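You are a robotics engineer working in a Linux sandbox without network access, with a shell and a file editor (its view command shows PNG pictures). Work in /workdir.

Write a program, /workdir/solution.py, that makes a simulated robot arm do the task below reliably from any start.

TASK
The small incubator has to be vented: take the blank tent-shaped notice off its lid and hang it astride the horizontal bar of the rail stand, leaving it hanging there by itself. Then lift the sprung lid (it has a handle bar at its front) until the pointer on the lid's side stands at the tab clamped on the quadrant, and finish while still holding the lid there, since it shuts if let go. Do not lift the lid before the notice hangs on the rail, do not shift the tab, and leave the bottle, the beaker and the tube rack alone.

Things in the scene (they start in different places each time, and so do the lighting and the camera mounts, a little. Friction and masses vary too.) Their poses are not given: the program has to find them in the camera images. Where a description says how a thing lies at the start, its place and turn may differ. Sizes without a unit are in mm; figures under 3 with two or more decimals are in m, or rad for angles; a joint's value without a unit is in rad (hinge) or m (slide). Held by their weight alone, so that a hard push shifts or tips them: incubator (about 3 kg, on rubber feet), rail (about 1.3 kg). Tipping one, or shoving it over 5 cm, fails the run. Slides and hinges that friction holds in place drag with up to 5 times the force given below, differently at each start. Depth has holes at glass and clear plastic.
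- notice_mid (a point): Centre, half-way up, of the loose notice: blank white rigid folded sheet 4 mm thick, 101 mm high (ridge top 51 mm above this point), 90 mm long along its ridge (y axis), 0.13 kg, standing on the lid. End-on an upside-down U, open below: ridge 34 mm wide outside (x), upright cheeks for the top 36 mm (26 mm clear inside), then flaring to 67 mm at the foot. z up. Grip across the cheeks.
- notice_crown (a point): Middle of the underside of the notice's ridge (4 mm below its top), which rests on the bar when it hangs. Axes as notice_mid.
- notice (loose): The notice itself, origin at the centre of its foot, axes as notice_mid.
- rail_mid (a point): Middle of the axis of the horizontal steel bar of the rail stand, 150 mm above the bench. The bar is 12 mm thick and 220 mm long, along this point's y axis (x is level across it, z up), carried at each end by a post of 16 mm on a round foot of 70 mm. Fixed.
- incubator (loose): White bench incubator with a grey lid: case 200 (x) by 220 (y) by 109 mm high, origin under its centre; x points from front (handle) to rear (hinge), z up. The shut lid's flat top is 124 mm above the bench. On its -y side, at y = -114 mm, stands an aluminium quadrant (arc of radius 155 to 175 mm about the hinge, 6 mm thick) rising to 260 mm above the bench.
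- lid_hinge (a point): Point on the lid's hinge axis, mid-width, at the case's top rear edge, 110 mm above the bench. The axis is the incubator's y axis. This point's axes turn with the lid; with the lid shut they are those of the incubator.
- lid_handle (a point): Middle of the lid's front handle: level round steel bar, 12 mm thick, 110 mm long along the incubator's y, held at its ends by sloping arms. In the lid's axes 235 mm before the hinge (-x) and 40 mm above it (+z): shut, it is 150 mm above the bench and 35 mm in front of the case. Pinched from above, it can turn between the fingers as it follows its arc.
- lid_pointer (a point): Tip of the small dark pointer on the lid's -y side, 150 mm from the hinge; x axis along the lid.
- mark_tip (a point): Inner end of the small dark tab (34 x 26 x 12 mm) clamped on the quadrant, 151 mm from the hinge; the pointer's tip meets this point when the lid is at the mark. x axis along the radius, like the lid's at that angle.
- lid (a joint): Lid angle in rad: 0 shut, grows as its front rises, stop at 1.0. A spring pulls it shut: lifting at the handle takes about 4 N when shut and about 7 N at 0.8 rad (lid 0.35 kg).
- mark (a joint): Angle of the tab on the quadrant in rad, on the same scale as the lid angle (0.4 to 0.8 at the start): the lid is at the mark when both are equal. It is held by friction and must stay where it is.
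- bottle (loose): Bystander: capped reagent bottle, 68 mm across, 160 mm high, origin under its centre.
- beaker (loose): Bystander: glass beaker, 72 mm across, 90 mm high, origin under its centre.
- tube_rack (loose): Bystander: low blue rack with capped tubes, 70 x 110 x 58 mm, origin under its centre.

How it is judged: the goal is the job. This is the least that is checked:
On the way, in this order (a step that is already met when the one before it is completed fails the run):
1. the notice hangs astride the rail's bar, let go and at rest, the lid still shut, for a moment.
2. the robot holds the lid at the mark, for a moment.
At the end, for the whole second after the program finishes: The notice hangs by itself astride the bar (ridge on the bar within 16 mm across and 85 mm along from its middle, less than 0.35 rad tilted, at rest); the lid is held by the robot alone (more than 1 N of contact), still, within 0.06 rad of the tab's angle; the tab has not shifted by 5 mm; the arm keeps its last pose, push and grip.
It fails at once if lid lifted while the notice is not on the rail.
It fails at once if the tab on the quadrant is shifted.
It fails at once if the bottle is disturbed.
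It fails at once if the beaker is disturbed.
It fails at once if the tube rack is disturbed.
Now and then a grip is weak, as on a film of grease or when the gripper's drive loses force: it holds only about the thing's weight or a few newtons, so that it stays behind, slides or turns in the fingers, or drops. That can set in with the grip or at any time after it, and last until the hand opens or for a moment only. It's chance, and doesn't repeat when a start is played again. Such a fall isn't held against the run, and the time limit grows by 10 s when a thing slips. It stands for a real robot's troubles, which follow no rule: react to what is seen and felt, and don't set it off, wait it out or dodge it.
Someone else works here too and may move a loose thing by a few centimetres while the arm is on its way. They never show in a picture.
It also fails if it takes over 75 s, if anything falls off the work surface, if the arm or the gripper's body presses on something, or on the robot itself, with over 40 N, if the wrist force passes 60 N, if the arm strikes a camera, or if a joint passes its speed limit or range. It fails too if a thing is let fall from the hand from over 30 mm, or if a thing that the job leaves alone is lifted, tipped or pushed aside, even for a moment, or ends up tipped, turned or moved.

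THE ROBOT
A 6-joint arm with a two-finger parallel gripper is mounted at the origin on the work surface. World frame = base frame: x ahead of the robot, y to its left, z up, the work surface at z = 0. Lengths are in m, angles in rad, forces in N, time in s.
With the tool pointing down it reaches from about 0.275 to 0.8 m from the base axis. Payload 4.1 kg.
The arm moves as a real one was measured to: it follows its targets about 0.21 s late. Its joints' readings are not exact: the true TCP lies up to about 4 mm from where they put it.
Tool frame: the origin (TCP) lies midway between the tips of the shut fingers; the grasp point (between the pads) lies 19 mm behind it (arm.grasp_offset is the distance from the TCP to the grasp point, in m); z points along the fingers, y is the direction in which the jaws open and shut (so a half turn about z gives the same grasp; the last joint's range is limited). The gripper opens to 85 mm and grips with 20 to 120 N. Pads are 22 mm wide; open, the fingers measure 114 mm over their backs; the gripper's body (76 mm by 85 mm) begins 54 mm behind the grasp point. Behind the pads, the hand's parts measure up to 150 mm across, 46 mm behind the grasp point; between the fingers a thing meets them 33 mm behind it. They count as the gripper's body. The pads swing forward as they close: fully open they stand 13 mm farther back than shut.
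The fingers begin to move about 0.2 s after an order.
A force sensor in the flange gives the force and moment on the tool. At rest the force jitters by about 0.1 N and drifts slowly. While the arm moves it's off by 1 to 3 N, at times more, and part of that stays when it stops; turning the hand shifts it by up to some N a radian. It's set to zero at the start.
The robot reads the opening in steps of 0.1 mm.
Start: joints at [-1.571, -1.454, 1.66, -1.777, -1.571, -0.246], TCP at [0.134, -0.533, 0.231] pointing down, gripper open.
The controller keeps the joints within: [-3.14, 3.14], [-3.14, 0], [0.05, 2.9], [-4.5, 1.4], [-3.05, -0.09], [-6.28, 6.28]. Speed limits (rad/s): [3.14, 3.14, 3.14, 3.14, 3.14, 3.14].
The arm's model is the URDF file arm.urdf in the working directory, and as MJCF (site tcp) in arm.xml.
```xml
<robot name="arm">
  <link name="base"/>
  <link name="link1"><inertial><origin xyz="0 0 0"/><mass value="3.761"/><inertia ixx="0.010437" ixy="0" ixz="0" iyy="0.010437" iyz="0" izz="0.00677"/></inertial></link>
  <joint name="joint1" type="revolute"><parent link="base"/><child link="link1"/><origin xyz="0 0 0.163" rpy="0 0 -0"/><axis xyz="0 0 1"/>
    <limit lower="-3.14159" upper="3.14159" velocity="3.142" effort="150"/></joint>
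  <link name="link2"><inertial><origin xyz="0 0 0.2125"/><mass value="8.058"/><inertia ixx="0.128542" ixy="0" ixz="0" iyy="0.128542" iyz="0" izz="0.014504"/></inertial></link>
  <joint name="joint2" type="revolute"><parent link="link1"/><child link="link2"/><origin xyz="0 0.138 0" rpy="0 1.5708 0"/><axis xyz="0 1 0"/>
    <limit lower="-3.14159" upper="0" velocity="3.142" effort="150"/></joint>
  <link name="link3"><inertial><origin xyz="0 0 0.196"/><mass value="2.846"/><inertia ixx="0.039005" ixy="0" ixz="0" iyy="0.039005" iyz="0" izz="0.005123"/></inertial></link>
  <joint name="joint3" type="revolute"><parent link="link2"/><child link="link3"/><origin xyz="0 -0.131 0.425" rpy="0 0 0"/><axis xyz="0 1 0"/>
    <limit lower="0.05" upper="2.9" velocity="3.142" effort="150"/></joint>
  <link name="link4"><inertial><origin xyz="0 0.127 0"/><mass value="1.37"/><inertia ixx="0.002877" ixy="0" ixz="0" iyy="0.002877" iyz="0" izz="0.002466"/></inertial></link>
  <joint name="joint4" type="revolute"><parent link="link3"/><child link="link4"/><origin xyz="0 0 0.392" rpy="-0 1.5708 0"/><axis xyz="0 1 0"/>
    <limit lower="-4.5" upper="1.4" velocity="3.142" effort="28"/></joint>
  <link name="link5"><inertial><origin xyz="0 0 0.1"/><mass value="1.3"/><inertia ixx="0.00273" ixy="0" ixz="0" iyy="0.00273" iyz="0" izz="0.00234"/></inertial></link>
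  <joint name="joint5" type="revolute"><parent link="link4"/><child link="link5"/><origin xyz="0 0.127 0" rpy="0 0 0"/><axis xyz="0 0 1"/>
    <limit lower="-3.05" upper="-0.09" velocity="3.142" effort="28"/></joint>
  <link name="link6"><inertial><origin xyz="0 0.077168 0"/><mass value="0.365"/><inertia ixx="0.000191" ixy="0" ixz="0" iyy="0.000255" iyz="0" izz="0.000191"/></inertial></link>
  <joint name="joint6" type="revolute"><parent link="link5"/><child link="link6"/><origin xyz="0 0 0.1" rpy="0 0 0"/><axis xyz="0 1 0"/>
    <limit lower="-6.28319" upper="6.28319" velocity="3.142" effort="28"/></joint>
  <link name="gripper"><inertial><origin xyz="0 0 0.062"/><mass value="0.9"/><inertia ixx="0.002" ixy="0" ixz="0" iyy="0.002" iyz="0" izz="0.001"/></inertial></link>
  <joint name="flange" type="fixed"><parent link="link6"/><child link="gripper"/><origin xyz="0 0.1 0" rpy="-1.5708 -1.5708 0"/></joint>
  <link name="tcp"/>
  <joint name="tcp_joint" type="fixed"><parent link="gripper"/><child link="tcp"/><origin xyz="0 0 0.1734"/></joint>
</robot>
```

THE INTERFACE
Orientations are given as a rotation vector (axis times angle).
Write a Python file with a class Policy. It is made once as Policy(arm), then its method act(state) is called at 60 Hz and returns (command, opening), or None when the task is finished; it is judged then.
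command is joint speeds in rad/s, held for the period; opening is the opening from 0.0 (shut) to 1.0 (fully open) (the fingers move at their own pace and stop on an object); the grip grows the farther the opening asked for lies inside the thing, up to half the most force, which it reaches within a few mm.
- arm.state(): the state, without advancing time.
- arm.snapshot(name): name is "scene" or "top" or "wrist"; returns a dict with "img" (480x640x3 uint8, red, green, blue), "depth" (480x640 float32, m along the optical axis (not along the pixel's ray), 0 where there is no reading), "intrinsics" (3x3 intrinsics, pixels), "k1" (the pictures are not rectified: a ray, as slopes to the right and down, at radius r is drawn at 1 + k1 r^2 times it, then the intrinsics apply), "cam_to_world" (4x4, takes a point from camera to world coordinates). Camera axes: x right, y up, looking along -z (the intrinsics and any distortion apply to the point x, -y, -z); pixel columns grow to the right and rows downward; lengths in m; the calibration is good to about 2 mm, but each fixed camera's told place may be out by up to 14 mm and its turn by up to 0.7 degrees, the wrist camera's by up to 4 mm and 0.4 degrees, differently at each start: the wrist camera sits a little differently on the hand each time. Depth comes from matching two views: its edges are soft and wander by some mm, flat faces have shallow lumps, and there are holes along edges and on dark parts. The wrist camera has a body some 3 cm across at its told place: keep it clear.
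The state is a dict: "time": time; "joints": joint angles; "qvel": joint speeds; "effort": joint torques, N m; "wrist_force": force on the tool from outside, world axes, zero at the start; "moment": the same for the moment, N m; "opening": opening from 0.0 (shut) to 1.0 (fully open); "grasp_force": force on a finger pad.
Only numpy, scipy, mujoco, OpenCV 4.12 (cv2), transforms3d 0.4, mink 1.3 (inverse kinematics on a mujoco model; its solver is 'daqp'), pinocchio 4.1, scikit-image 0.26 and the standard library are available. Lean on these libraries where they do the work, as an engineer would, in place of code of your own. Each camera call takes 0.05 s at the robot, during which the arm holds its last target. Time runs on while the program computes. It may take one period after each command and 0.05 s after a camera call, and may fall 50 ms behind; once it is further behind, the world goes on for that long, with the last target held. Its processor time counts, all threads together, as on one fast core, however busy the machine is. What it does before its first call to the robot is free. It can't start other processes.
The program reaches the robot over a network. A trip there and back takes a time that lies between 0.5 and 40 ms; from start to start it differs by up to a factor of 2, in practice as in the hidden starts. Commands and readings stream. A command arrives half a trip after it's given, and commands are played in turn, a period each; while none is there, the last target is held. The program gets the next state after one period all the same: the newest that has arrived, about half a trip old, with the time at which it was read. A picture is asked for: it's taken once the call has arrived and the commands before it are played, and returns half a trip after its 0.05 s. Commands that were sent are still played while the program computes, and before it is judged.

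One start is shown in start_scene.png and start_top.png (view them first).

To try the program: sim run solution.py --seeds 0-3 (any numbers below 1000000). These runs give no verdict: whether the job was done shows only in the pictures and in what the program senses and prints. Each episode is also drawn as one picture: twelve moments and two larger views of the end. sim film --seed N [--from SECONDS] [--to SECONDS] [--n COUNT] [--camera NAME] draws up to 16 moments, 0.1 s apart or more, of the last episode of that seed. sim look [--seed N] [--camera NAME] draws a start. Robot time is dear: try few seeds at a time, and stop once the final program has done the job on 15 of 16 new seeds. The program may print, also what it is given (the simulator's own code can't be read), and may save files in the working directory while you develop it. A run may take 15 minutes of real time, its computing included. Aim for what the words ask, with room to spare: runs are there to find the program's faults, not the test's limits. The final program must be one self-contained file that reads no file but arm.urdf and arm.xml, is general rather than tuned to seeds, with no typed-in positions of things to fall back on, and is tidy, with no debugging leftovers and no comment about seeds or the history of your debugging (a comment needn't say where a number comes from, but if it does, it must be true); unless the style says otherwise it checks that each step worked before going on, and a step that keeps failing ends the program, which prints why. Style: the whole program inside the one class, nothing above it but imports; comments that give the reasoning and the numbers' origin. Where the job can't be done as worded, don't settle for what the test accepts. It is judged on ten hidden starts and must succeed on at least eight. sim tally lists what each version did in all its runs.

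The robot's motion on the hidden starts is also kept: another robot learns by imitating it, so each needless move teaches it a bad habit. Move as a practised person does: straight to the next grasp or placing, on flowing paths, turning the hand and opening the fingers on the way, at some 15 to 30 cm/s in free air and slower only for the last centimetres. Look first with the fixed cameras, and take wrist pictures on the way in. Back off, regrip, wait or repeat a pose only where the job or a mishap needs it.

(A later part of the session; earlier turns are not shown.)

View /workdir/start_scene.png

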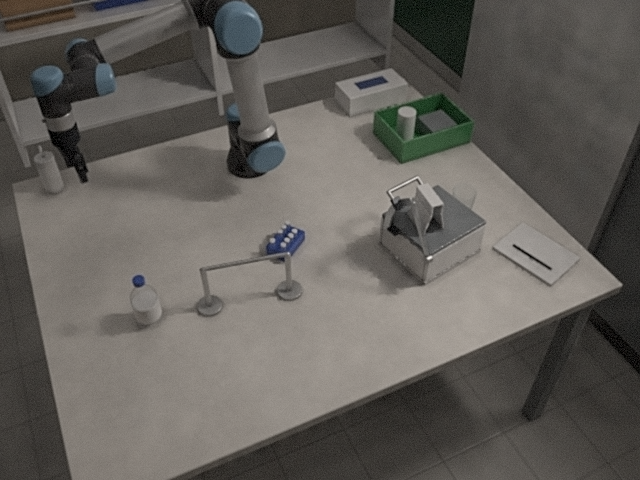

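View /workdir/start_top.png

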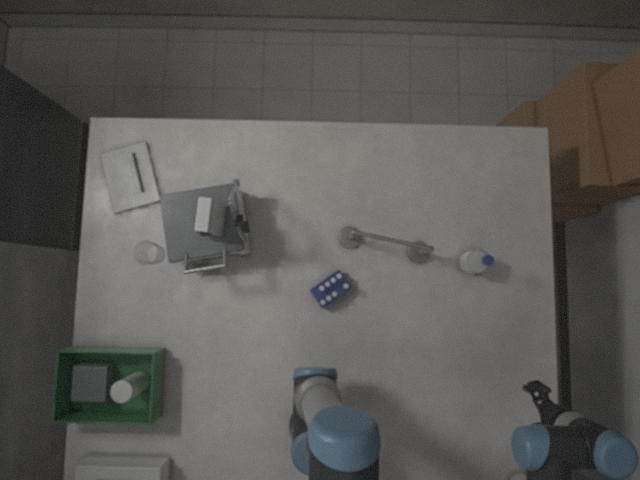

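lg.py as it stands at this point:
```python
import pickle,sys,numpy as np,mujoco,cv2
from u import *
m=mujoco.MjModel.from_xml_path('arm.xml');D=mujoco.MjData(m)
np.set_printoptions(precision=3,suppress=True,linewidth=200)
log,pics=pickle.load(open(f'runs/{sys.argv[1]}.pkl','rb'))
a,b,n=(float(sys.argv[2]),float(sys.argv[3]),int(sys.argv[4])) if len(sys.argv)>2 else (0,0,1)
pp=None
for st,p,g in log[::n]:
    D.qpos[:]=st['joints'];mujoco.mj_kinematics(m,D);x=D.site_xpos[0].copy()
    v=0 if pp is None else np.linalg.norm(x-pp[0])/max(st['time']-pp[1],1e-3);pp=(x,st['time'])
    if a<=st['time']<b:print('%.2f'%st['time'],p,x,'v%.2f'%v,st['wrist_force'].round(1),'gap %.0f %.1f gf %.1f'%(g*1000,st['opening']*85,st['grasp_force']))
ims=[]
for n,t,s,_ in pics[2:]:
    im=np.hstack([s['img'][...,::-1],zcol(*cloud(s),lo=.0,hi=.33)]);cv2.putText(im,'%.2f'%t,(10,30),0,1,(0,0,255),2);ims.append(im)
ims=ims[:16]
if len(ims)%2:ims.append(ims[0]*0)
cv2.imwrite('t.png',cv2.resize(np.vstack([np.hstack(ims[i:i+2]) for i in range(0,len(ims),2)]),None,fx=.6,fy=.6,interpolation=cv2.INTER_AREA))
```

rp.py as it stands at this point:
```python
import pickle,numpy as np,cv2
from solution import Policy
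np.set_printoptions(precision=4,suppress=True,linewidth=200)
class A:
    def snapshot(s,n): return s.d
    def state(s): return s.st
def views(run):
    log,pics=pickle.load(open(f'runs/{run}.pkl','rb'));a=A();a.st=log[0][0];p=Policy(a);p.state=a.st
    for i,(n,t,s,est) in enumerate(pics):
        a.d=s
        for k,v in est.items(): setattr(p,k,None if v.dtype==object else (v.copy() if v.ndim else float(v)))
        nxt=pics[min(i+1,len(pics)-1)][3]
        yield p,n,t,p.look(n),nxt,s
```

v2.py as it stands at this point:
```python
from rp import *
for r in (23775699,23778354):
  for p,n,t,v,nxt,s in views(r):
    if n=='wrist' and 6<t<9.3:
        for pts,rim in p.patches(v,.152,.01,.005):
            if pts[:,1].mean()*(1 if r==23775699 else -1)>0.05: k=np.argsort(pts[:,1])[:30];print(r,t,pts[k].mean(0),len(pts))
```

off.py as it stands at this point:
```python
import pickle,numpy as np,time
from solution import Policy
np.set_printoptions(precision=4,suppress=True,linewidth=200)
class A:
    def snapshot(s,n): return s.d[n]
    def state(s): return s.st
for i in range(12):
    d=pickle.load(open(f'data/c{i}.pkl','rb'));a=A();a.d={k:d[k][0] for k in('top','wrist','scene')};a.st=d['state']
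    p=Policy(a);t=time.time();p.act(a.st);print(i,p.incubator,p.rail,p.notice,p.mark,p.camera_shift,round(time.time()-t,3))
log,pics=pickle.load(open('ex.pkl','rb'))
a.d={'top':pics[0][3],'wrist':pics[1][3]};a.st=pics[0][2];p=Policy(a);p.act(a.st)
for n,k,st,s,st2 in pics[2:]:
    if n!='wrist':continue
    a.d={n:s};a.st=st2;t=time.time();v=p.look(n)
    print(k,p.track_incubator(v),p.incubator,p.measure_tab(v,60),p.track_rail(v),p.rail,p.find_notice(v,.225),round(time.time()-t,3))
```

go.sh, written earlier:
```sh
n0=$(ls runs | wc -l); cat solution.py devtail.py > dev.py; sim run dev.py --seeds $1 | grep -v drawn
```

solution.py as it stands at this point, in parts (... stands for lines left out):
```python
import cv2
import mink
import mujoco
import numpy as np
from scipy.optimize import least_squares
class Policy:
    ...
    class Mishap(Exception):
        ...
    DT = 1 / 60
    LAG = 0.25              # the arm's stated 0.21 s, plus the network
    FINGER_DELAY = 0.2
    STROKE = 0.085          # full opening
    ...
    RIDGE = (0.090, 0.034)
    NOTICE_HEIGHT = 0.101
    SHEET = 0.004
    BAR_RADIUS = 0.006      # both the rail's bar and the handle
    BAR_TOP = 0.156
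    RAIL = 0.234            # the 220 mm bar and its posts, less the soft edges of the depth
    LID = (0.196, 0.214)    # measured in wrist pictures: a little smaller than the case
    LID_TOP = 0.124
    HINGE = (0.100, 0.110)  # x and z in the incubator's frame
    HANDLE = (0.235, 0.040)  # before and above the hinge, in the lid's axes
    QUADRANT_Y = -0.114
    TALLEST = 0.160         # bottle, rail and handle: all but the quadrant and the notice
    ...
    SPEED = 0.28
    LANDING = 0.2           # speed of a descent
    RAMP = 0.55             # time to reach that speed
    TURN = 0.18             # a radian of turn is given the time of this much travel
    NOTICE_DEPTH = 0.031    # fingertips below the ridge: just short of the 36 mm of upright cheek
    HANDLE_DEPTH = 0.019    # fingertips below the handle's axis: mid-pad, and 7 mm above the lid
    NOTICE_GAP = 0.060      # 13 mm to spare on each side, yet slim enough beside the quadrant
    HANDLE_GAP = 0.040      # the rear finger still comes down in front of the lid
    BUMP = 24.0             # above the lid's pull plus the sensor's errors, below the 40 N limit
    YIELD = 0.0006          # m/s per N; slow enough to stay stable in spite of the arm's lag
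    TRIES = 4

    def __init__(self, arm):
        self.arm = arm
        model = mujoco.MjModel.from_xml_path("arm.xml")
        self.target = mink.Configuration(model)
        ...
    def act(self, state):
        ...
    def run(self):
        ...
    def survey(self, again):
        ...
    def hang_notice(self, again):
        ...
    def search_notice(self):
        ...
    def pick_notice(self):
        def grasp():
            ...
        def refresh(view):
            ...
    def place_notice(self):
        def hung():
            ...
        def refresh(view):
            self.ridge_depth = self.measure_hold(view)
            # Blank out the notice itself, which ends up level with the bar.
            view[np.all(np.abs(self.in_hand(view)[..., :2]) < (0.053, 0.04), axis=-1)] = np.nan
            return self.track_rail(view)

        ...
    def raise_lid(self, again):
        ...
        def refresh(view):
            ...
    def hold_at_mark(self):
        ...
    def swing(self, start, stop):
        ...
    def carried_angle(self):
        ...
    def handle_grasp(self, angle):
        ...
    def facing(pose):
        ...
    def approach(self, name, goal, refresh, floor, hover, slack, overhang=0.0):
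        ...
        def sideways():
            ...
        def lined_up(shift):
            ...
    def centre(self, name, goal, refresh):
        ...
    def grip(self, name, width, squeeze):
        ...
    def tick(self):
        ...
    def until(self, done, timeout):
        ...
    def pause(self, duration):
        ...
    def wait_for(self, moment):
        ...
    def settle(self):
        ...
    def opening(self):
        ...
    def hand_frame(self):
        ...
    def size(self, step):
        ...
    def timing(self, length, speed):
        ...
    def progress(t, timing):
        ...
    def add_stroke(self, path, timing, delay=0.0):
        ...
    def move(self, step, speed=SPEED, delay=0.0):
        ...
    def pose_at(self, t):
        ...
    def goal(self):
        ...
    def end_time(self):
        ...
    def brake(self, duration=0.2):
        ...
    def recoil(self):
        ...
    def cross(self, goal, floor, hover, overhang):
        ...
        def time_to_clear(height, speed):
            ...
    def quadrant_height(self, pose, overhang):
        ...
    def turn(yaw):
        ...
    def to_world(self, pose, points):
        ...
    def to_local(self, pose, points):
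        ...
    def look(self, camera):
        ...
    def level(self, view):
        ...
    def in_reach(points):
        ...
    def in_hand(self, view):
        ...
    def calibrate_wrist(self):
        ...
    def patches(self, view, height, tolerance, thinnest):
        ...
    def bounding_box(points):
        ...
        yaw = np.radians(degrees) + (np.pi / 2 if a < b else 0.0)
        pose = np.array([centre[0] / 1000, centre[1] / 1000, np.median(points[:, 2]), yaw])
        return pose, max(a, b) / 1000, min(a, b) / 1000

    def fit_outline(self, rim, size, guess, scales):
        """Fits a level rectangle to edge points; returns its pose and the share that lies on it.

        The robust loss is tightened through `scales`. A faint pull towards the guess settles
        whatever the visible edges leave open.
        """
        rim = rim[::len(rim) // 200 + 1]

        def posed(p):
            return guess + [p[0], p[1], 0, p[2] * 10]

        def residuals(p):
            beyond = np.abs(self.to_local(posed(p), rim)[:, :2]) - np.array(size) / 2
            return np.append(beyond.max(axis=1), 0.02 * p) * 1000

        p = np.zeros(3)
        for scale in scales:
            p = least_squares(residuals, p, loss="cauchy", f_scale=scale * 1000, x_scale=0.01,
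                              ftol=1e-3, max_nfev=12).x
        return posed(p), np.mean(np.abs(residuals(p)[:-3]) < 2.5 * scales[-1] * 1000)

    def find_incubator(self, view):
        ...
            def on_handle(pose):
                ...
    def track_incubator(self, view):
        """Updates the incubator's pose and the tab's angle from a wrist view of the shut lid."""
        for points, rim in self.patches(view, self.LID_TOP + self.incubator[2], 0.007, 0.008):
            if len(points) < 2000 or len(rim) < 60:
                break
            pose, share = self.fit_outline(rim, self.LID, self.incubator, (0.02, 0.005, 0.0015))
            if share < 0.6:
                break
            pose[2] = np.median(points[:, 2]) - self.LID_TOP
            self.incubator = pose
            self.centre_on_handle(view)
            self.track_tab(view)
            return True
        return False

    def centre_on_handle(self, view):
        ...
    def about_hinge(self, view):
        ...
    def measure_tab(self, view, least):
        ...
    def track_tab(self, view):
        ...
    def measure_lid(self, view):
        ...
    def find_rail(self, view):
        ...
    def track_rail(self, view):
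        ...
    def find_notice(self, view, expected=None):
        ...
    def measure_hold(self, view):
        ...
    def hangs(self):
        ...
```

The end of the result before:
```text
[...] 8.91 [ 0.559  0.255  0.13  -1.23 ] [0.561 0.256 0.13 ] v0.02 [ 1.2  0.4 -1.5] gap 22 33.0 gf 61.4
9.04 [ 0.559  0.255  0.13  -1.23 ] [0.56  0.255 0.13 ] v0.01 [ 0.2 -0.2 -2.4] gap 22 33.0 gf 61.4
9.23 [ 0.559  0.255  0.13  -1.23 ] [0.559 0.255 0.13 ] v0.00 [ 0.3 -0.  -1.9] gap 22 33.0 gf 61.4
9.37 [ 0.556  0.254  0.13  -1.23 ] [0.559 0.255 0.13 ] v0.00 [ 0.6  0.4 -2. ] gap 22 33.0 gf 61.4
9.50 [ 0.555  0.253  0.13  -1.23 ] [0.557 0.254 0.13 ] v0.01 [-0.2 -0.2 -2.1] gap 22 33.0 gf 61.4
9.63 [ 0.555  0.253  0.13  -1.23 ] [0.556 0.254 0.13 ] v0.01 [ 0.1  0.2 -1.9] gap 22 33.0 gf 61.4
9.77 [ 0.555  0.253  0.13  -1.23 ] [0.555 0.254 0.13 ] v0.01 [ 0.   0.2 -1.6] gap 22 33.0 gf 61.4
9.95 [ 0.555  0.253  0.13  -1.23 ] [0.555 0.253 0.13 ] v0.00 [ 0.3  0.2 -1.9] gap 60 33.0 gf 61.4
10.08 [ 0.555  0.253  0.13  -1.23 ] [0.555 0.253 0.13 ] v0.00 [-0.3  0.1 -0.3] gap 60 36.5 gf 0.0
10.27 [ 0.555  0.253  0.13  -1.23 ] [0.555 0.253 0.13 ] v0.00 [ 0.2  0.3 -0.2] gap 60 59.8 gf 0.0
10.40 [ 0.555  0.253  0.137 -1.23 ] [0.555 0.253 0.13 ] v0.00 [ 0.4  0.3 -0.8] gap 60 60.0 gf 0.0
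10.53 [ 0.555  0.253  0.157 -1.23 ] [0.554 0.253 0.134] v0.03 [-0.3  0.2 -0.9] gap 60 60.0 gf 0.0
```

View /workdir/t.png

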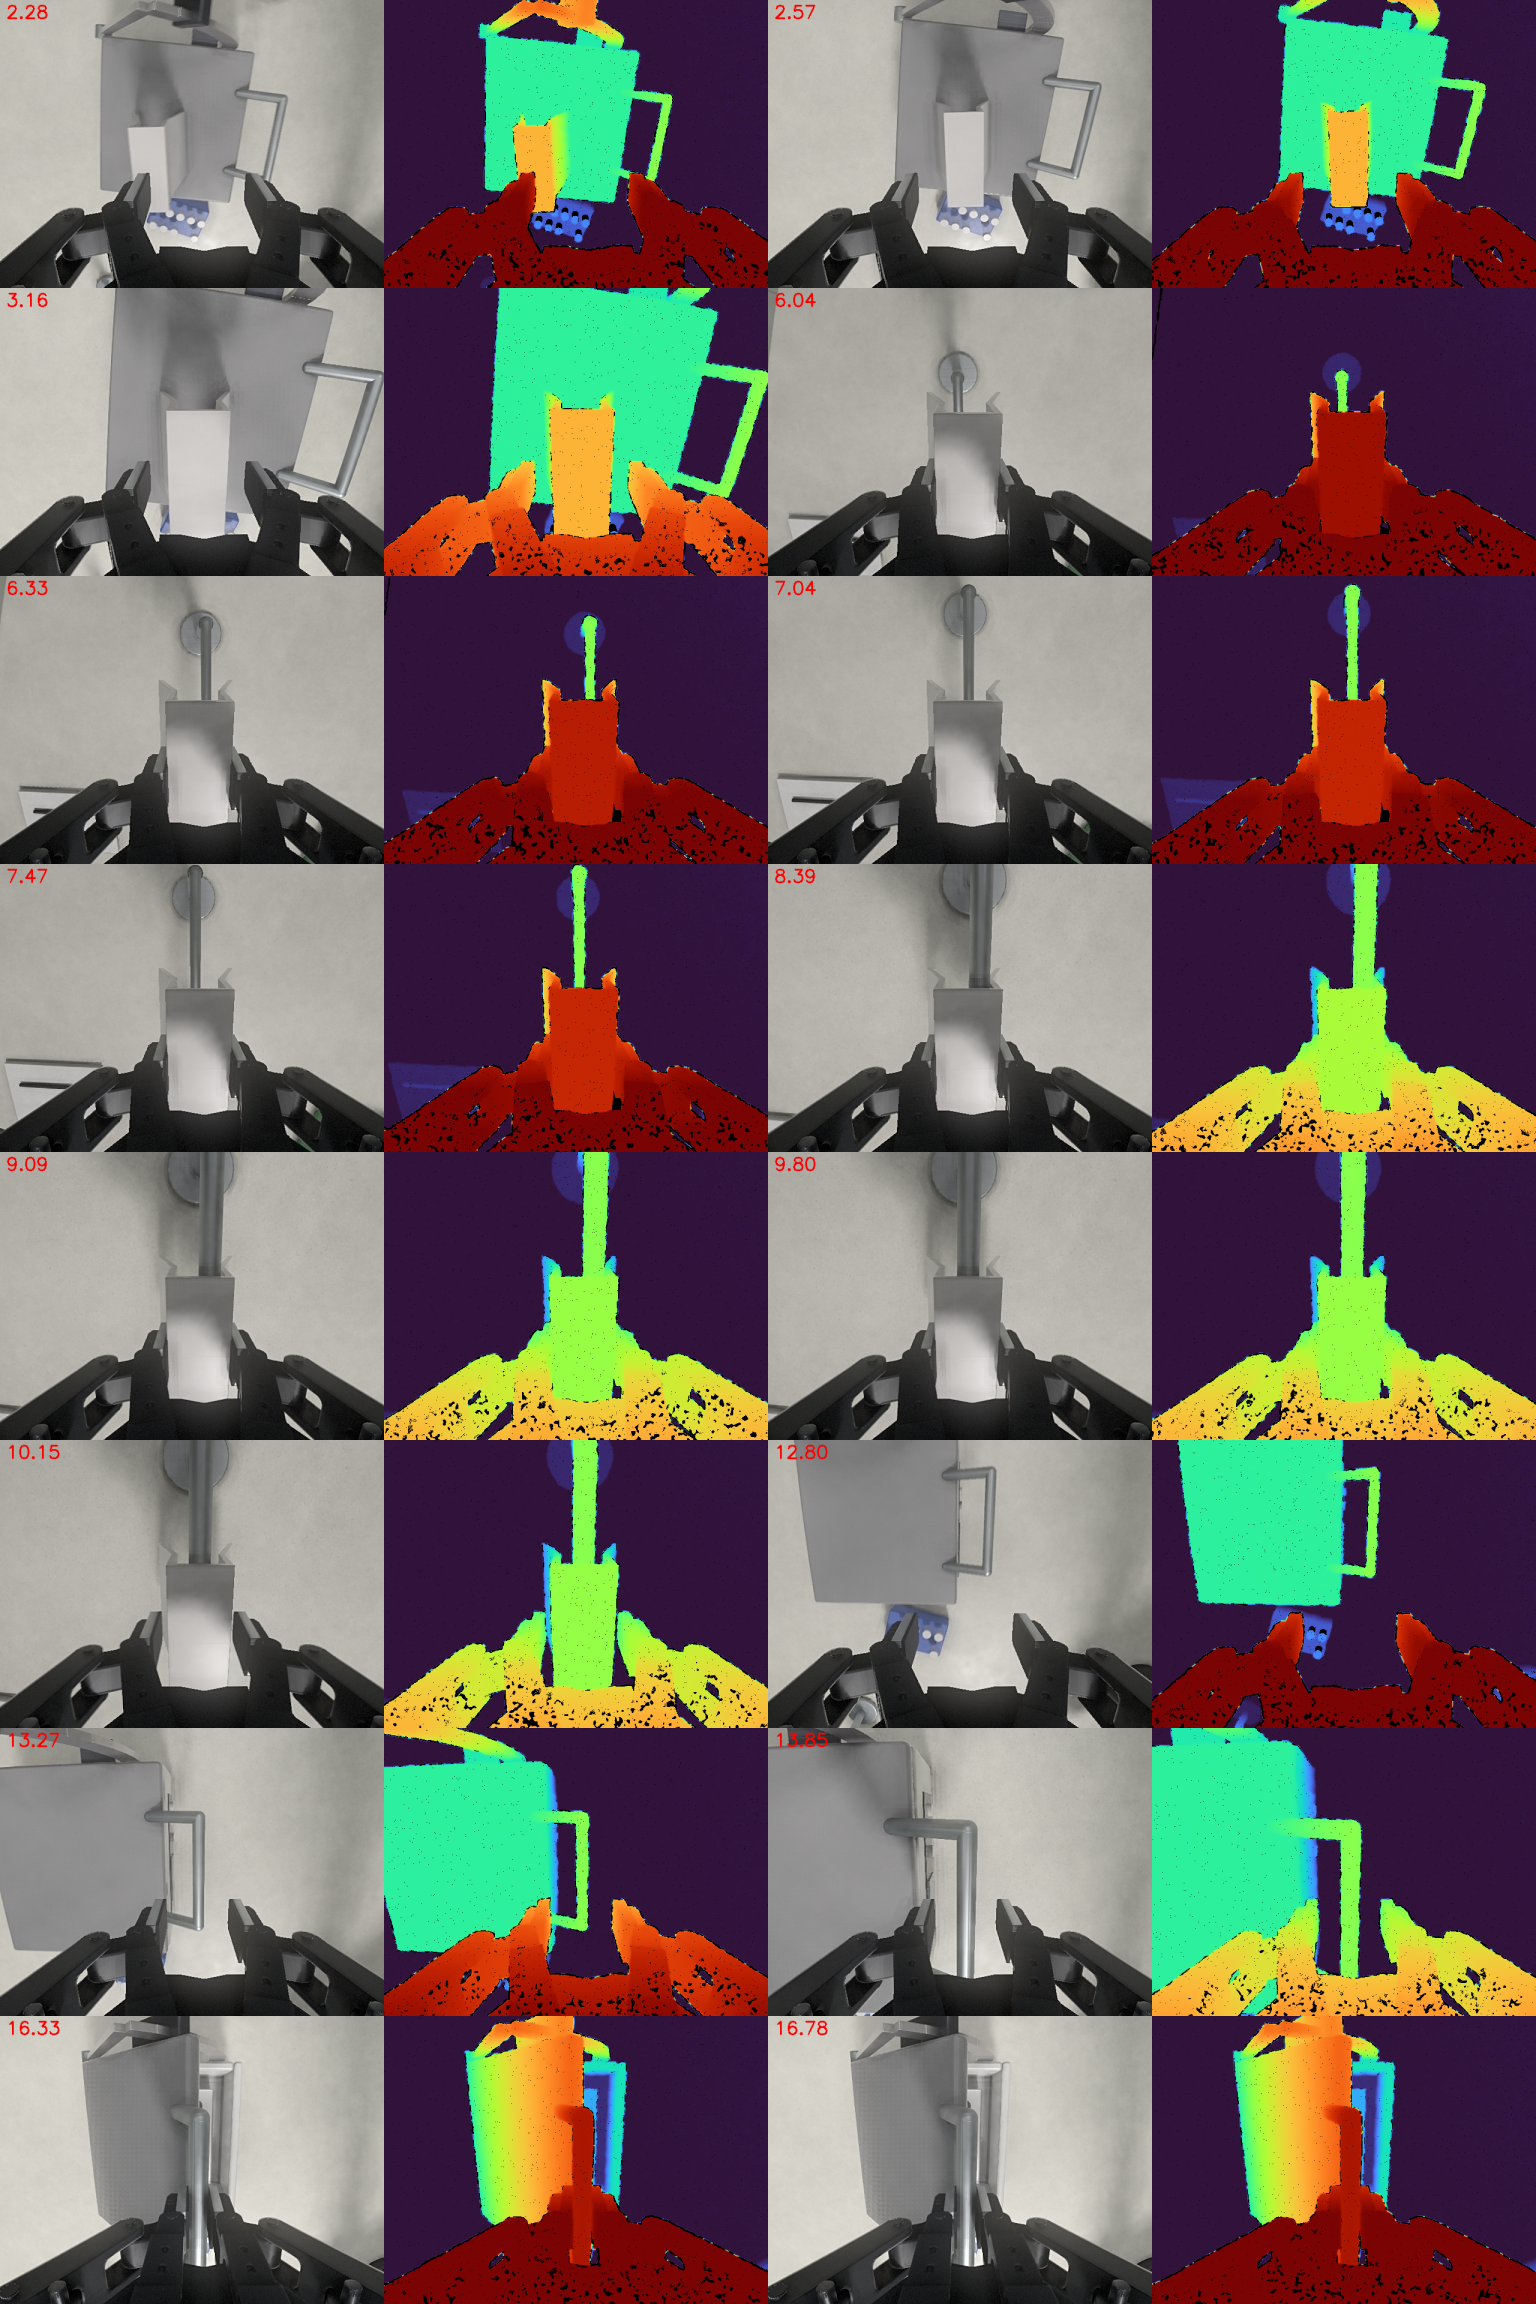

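```bash
cd /workdir; python lg.py 23905026 4.4 17 20 | awk '{print $1,$(NF-3),$(NF-2),$NF}' | tr '\n' ';'; python - <<'E'
s=open('solution.py').read()
s=s.replace("YIELD = 0.0006 ","YIELD = 0.00025")
s=s.replace("""            # Blank out the notice itself, which ends up level with the bar.
            view[np.all(np.abs(self.in_hand(view)[..., :2]) < (0.053, 0.04), axis=-1)] = np.nan
""","""            # The notice ends up level with the bar: mark it as something that hides the bar.
            view[np.all(np.abs(self.in_hand(view)[..., :2]) < (0.053, 0.04), axis=-1), 2] = 1.0
""")
open('solution.py','w').write(s)
E
cat > v2.py <<'E'
from rp import *
import os,time
from scipy.optimize import least_squares
def fit(p,rim,size,guess,scales,inset,ftol,nf):
    rim = rim[::len(rim) // 200 + 1]
    posed=lambda q: guess + [q[0], q[1], 0, q[2] * 10]
    def res(q):
        b = np.abs(p.to_local(posed(q), rim)[:, :2]) - np.array(size) / 2+q[3]
        return np.r_[b.max(axis=1), 0.02 * q[:3],inset*q[3]] * 1000
    q=np.zeros(4)
    for sc in scales:q=least_squares(res,q,loss='cauchy',f_scale=sc*1000,x_scale=.01,ftol=ftol,max_nfev=nf).x
    return np.r_[posed(q),q[3]]
cfg=[((.02,.005,.0015),100,1e-3,12),((.02,.005,.0015),100,1e-6,50),((.02,.004),100,1e-3,12),((.02,.005,.0025),1,1e-3,12),((.02,.005,.0015),1,1e-3,12)]
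S=[];I=[]
for f in sorted(os.listdir('runs')):
  if len(f)<8:continue
  R=[]
  for p,n,t,v,nxt,s in views(f[:-4]):
    if n!='wrist' or t<1:continue
    for pts,rim in p.patches(v,.124+p.incubator[2],.007,.008):
        if len(pts)>2000 and len(rim)>60 and np.linalg.norm(p.hand_in_view[:2,3]-p.incubator[:2])<.2 and np.ptp(pts[:,0])>.12: R.append([fit(p,rim,p.LID,p.incubator,*c) for c in cfg])
        break
  R=np.array(R);print(f,R[:,0,3],R[:,3,3],R[:,3,4]*1000);S.append(R.std(0))
print(np.mean(S,0))
E
python v2.py
```

```text
4.64 22 56.5 0.0;4.97 22 33.0 61.6;5.31 22 33.0 61.2;5.64 22 33.0 61.2;5.97 22 33.0 61.2;6.31 22 33.0 61.2;6.64 22 33.0 61.2;6.97 22 33.5 29.8;7.31 22 33.5 29.8;7.74 22 33.5 29.8;8.07 22 33.5 29.8;8.41 22 33.5 29.3;8.79 22 33.5 29.3;9.12 22 33.5 29.5;9.51 60 36.9 0.0;9.90 60 60.0 0.0;10.23 60 60.0 0.0;10.57 60 60.0 0.0;10.90 60 60.0 0.0;11.23 60 60.0 0.0;11.57 60 60.0 0.0;11.90 60 60.0 0.0;12.28 40 60.0 0.0;12.67 40 40.0 0.0;13.00 40 40.0 0.0;13.38 10 40.0 0.0;13.72 10 10.7 33.0;14.05 10 10.7 32.6;14.38 10 10.7 32.5;14.72 10 10.7 31.4;15.05 10 10.7 31.6;15.43 10 10.7 31.8;23774845.pkl [0.2385 0.2316 0.2369 0.2317] [0.2316 0.2302 0.2285 0.2347] [1.1464 1.0581 1.3566 0.6151]
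23775699.pkl [0.053  0.051  0.0383 0.0461] [0.0505 0.0496 0.0395 0.0496] [0.9867 0.8061 1.3705 0.436 ]
23778354.pkl [-0.1885 -0.1921 -0.214  -0.2008] [-0.2004 -0.2018 -0.2137 -0.2003] [1.6598 1.0996 1.4973 0.2722]
23877767.pkl [-0.1101 -0.1072 -0.104  -0.1112 -0.1096 -0.1119] [-0.1103 -0.1034 -0.1028 -0.1096 -0.1094 -0.1133] [ 1.89    1.1731  0.5716  1.1083  0.838  -0.0008]
23878096.pkl [-0.1324 -0.1316 -0.1296 -0.1389 -0.1247 -0.1323] [-0.135  -0.1316 -0.1306 -0.1235 -0.1241 -0.136 ] [ 1.2757  0.6337  0.3406  2.0883  0.6576 -0.0016]
23878179.pkl [-0.059  -0.0547 -0.0594 -0.0315 -0.0567 -0.0613] [-0.0591 -0.0572 -0.0541 -0.0598 -0.057  -0.0623] [-0.1147  1.0579  1.5335  1.5196  0.9523 -0.0009]
23878218.pkl [-0.2348 -0.1838 -0.2039 -0.2112 -0.2049 -0.2063] [-0.2177 -0.1992 -0.2052 -0.2112 -0.2043 -0.2075] [ 2.6478  1.3178  0.9127  0.6794  0.8804 -0.0012]
23905026.pkl [0.1376 0.1496 0.1411 0.1659 0.1444 0.1436] [0.139  0.1481 0.1418 0.1485 0.1456 0.1433] [ 1.1242  1.2218  0.9953  1.2193  0.4233 -0.001 ]
23908708.pkl [0.1435 0.1534 0.1447 0.1376 0.1424 0.1347] [0.1408 0.1478 0.1457 0.1393 0.143  0.1322] [ 1.4931  1.5922  1.5327  1.5651  0.8955 -0.0007]
[[0.0009 0.0006 0.001  0.0073 0.0002]
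 [0.001  0.0006 0.001  0.0073 0.0002]
 [0.0009 0.0007 0.001  0.0074 0.    ]
 [0.0008 0.0008 0.001  0.0042 0.0005]
 [0.0008 0.0007 0.001  0.0038 0.0005]]
```

```bash
cd /workdir; grep hold notes/23905026.txt; python lg.py 23905026 6.6 7.05 2; python - <<'E'
s=open('solution.py').read()
s=s.replace("""        The robust loss is tightened through `scales`. A faint pull towards the guess settles
        whatever the visible edges leave open.""","""        The robust loss is tightened through `scales`. The depth's soft edges eat into a face, so
        that margin is fitted too. A faint pull towards the guess settles whatever the visible
        edges leave open.""")
s=s.replace("""- np.array(size) / 2
            return np.append(beyond.max(axis=1), 0.02 * p) * 1000

        p = np.zeros(3)""","""- np.array(size) / 2
            return np.append(beyond.max(axis=1) + p[3], p * [0.02, 0.02, 0.02, 1.0]) * 1000

        p = np.zeros(4)""").replace("residuals(p)[:-3]","residuals(p)[:-4]").replace("(0.02, 0.005, 0.0015)","(0.02, 0.005, 0.002)")
open('solution.py','w').write(s)
E
python off.py | head -12| cut -c1-150; sh go.sh 10-17
```

```text
   [7.41] measure_hold -> 0.0311  (0 ms)
   [7.66] measure_hold -> 0.0311  (0 ms)
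   [8.57] measure_hold -> 0.0311  (0 ms)
   [9.28] measure_hold -> 0.0311  (0 ms)
6.61 [ 0.596 -0.122  0.369 -1.594] [ 0.589 -0.061  0.369] v0.28 [-0.   2.4  0. ] gap 22 33.0 gf 61.2
6.64 [ 0.598 -0.132  0.369 -1.597] [ 0.59  -0.07   0.369] v0.28 [-1.4  2.7 -0.2] gap 22 33.0 gf 61.2
6.67 [ 0.599 -0.141  0.369 -1.6  ] [ 0.591 -0.079  0.369] v0.28 [-1.3  2.5 -1. ] gap 22 33.0 gf 61.2
6.71 [ 0.6   -0.15   0.369 -1.603] [ 0.593 -0.088  0.369] v0.28 [ 0.7  1.1 -1.2] gap 22 33.0 gf 61.2
6.74 [ 0.601 -0.159  0.369 -1.606] [ 0.594 -0.098  0.369] v0.28 [-0.5  2.8 -0.5] gap 22 33.4 gf 37.1
6.78 [ 0.603 -0.169  0.369 -1.609] [ 0.595 -0.107  0.369] v0.28 [-1.1  2.   0.3] gap 22 33.4 gf 31.6
6.81 [ 0.604 -0.178  0.368 -1.612] [ 0.596 -0.116  0.369] v0.28 [-2.8  1.2 -1.1] gap 22 33.5 gf 30.3
6.84 [ 0.605 -0.187  0.367 -1.615] [ 0.598 -0.125  0.369] v0.28 [-2.5  0.8 -1.7] gap 22 33.5 gf 29.9
6.88 [ 0.606 -0.196  0.365 -1.618] [ 0.599 -0.135  0.369] v0.28 [-2.7 -0.2  0. ] gap 22 33.5 gf 29.8
6.91 [ 0.608 -0.206  0.363 -1.621] [ 0.6   -0.144  0.369] v0.28 [-2.1  1.6 -0. ] gap 22 33.5 gf 29.8
6.94 [ 0.609 -0.215  0.36  -1.624] [ 0.602 -0.153  0.369] v0.28 [-2.1  2.2  1.2] gap 22 33.5 gf 29.8
6.97 [ 0.61  -0.224  0.357 -1.627] [ 0.603 -0.162  0.368] v0.28 [-1.2  1.2 -0.3] gap 22 33.5 gf 29.8
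7.01 [ 0.612 -0.233  0.353 -1.63 ] [ 0.604 -0.172  0.367] v0.28 [-0.4  2.6 -0. ] gap 22 33.5 gf 29.8
7.04 [ 0.613 -0.243  0.348 -1.633] [ 0.605 -0.181  0.366] v0.28 [-0.9  3.  -0.2] gap 22 33.5 gf 29.8
0 [ 0.5408  0.2582  0.     -0.2431] [ 0.6088 -0.0947  0.156   1.7357] [0.562  0.2522 0.2248 2.423 ] 0.6834788222827177 [ 0.     -0.0015  0.    ] 0.046
1 [ 0.4782 -0.1802  0.      0.2176] [0.5418 0.358  0.156  1.5013] [ 0.4678 -0.1809  0.2241  3.0039] 0.8107260742428681 [0.     0.0025 0.    ] 0.044
2 [ 0.5304  0.3006  0.     -0.1993] [ 0.5803 -0.1979  0.156   1.2227] [0.5665 0.3034 0.2247 0.9212] 0.7334395392427049 [ 0.     -0.0007  0.    ] 0.042
3 [ 0.5972 -0.1341  0.      0.0326] [0.6152 0.2324 0.156  1.2943] [ 0.6052 -0.1013  0.2249  2.671 ] 0.5543481349071198 [ 0.     -0.0004  0.    ] 0.043
4 [ 0.5971  0.1579  0.     -0.2235] [ 0.6464 -0.1696  0.156   1.2753] [0.634  0.1198 0.224  1.1635] 0.4919081198075027 [ 0.     -0.0002  0.    ] 0.043
5 [ 0.5365 -0.3007  0.     -0.1181] [0.6807 0.236  0.156  1.1984] [ 0.5559 -0.284   0.2242  2.0842] 0.4368213947120172 [ 0.     -0.0012  0.    ] 0.045
6 [ 0.5903  0.225   0.     -0.0617] [ 0.579  -0.1491  0.156   1.4479] [0.6186 0.1924 0.2245 1.7544] 0.6303656618218895 [ 0.     -0.0014  0.    ] 0.046
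7 [ 0.5813 -0.194   0.     -0.1222] [0.637  0.2783 0.156  1.8431] [ 0.571  -0.1944  0.2252  0.0944] 0.44671272152869146 [0.     0.0009 0.    ] 0.048
8 [0.5292 0.1686 0.     0.1359] [ 0.6238 -0.3284  0.156   1.481 ] [0.556  0.1923 0.2259 1.6447] 0.5410082839035991 [0.     0.0012 0.    ] 0.05
9 [ 0.5556 -0.2831  0.      0.1268] [0.5847 0.2623 0.156  1.8925] [ 0.5644 -0.2595  0.2249  1.8418] 0.831235283580962 [ 0.     -0.0018  0.    ] 0.049
10 [ 0.5829  0.2878  0.     -0.184 ] [ 0.5366 -0.2792  0.156   1.8378] [0.6235 0.2908 0.2255 3.1522] 0.8134917214973072 [0.     0.0022 0.    ] 0.047
11 [ 0.5426  0.2272  0.     -0.2238] [ 0.5419 -0.0743  0.156   1.2842] [0.5847 0.194  0.2254 1.3573] 0.6203257080426349 [ 0.     -0.0012  0.    ] 0.04
seed 10: ran (17.51 s, 0.06 s of it while the program computed)
  peaks (forces smoothed over 0.04 s; joint_speed as a share of its limit): {'wrist_N': 10.33, 'joint_speed': 0.44}
  printed:
    The notice hangs on the rail and the lid is held at the tab.
    log 23974143
seed 11: ran (15.23 s, 0.12 s of it while the program computed)
  peaks (forces smoothed over 0.04 s; joint_speed as a share of its limit): {'wrist_N': 13.2, 'joint_speed': 0.28}
  printed:
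    The notice hangs on the rail and the lid is held at the tab.
    log 23979302
seed 12: ran (15.84 s, 0.05 s of it while the program computed)
  peaks (forces smoothed over 0.04 s; joint_speed as a share of its limit): {'wrist_N': 10.38, 'joint_speed': 0.41}
  printed:
    The notice hangs on the rail and the lid is held at the tab.
    log 23974046
seed 13: ran (15.04 s, 0.13 s of it while the program computed)
  peaks (forces smoothed over 0.04 s; joint_speed as a share of its limit): {'wrist_N': 13.81, 'joint_speed': 0.37}; upsets: ['rail was moved 32 mm at 6.1 s']
  printed:
    7.0 s: following the rail, which has shifted
    The notice hangs on the rail and the lid is held at the tab.
    log 23973505
seed 14: ran (14.32 s, 0.14 s of it while the program computed)
  peaks (forces smoothed over 0.04 s; joint_speed as a share of its limit): {'wrist_N': 12.22, 'joint_speed': 0.21}
  printed:
    The notice hangs on the rail and the lid is held at the tab.
    log 23993907
seed 15: ran (16.97 s, 0.05 s of it while the program computed)
  peaks (forces smoothed over 0.04 s; joint_speed as a share of its limit): {'wrist_N': 10.74, 'joint_speed': 0.25}
  printed:
    The notice hangs on the rail and the lid is held at the tab.
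    log 24001846
seed 16: ran (15.12 s, 0.05 s of it while the program computed)
  peaks (forces smoothed over 0.04 s; joint_speed as a share of its limit): {'wrist_N': 13.82, 'joint_speed': 0.22}; upsets: ['rail was moved 20 mm at 6.0 s']
  printed:
    6.8 s: following the rail, which has shifted
    The notice hangs on the rail and the lid is held at the tab.
    log 23994838
seed 17: ran (15.59 s)
  peaks (forces smoothed over 0.04 s; joint_speed as a share of its limit): {'wrist_N': 12.76, 'joint_speed': 0.22}
  printed:
    The notice hangs on the rail and the lid is held at the tab.
    log 24001767
8 run
```

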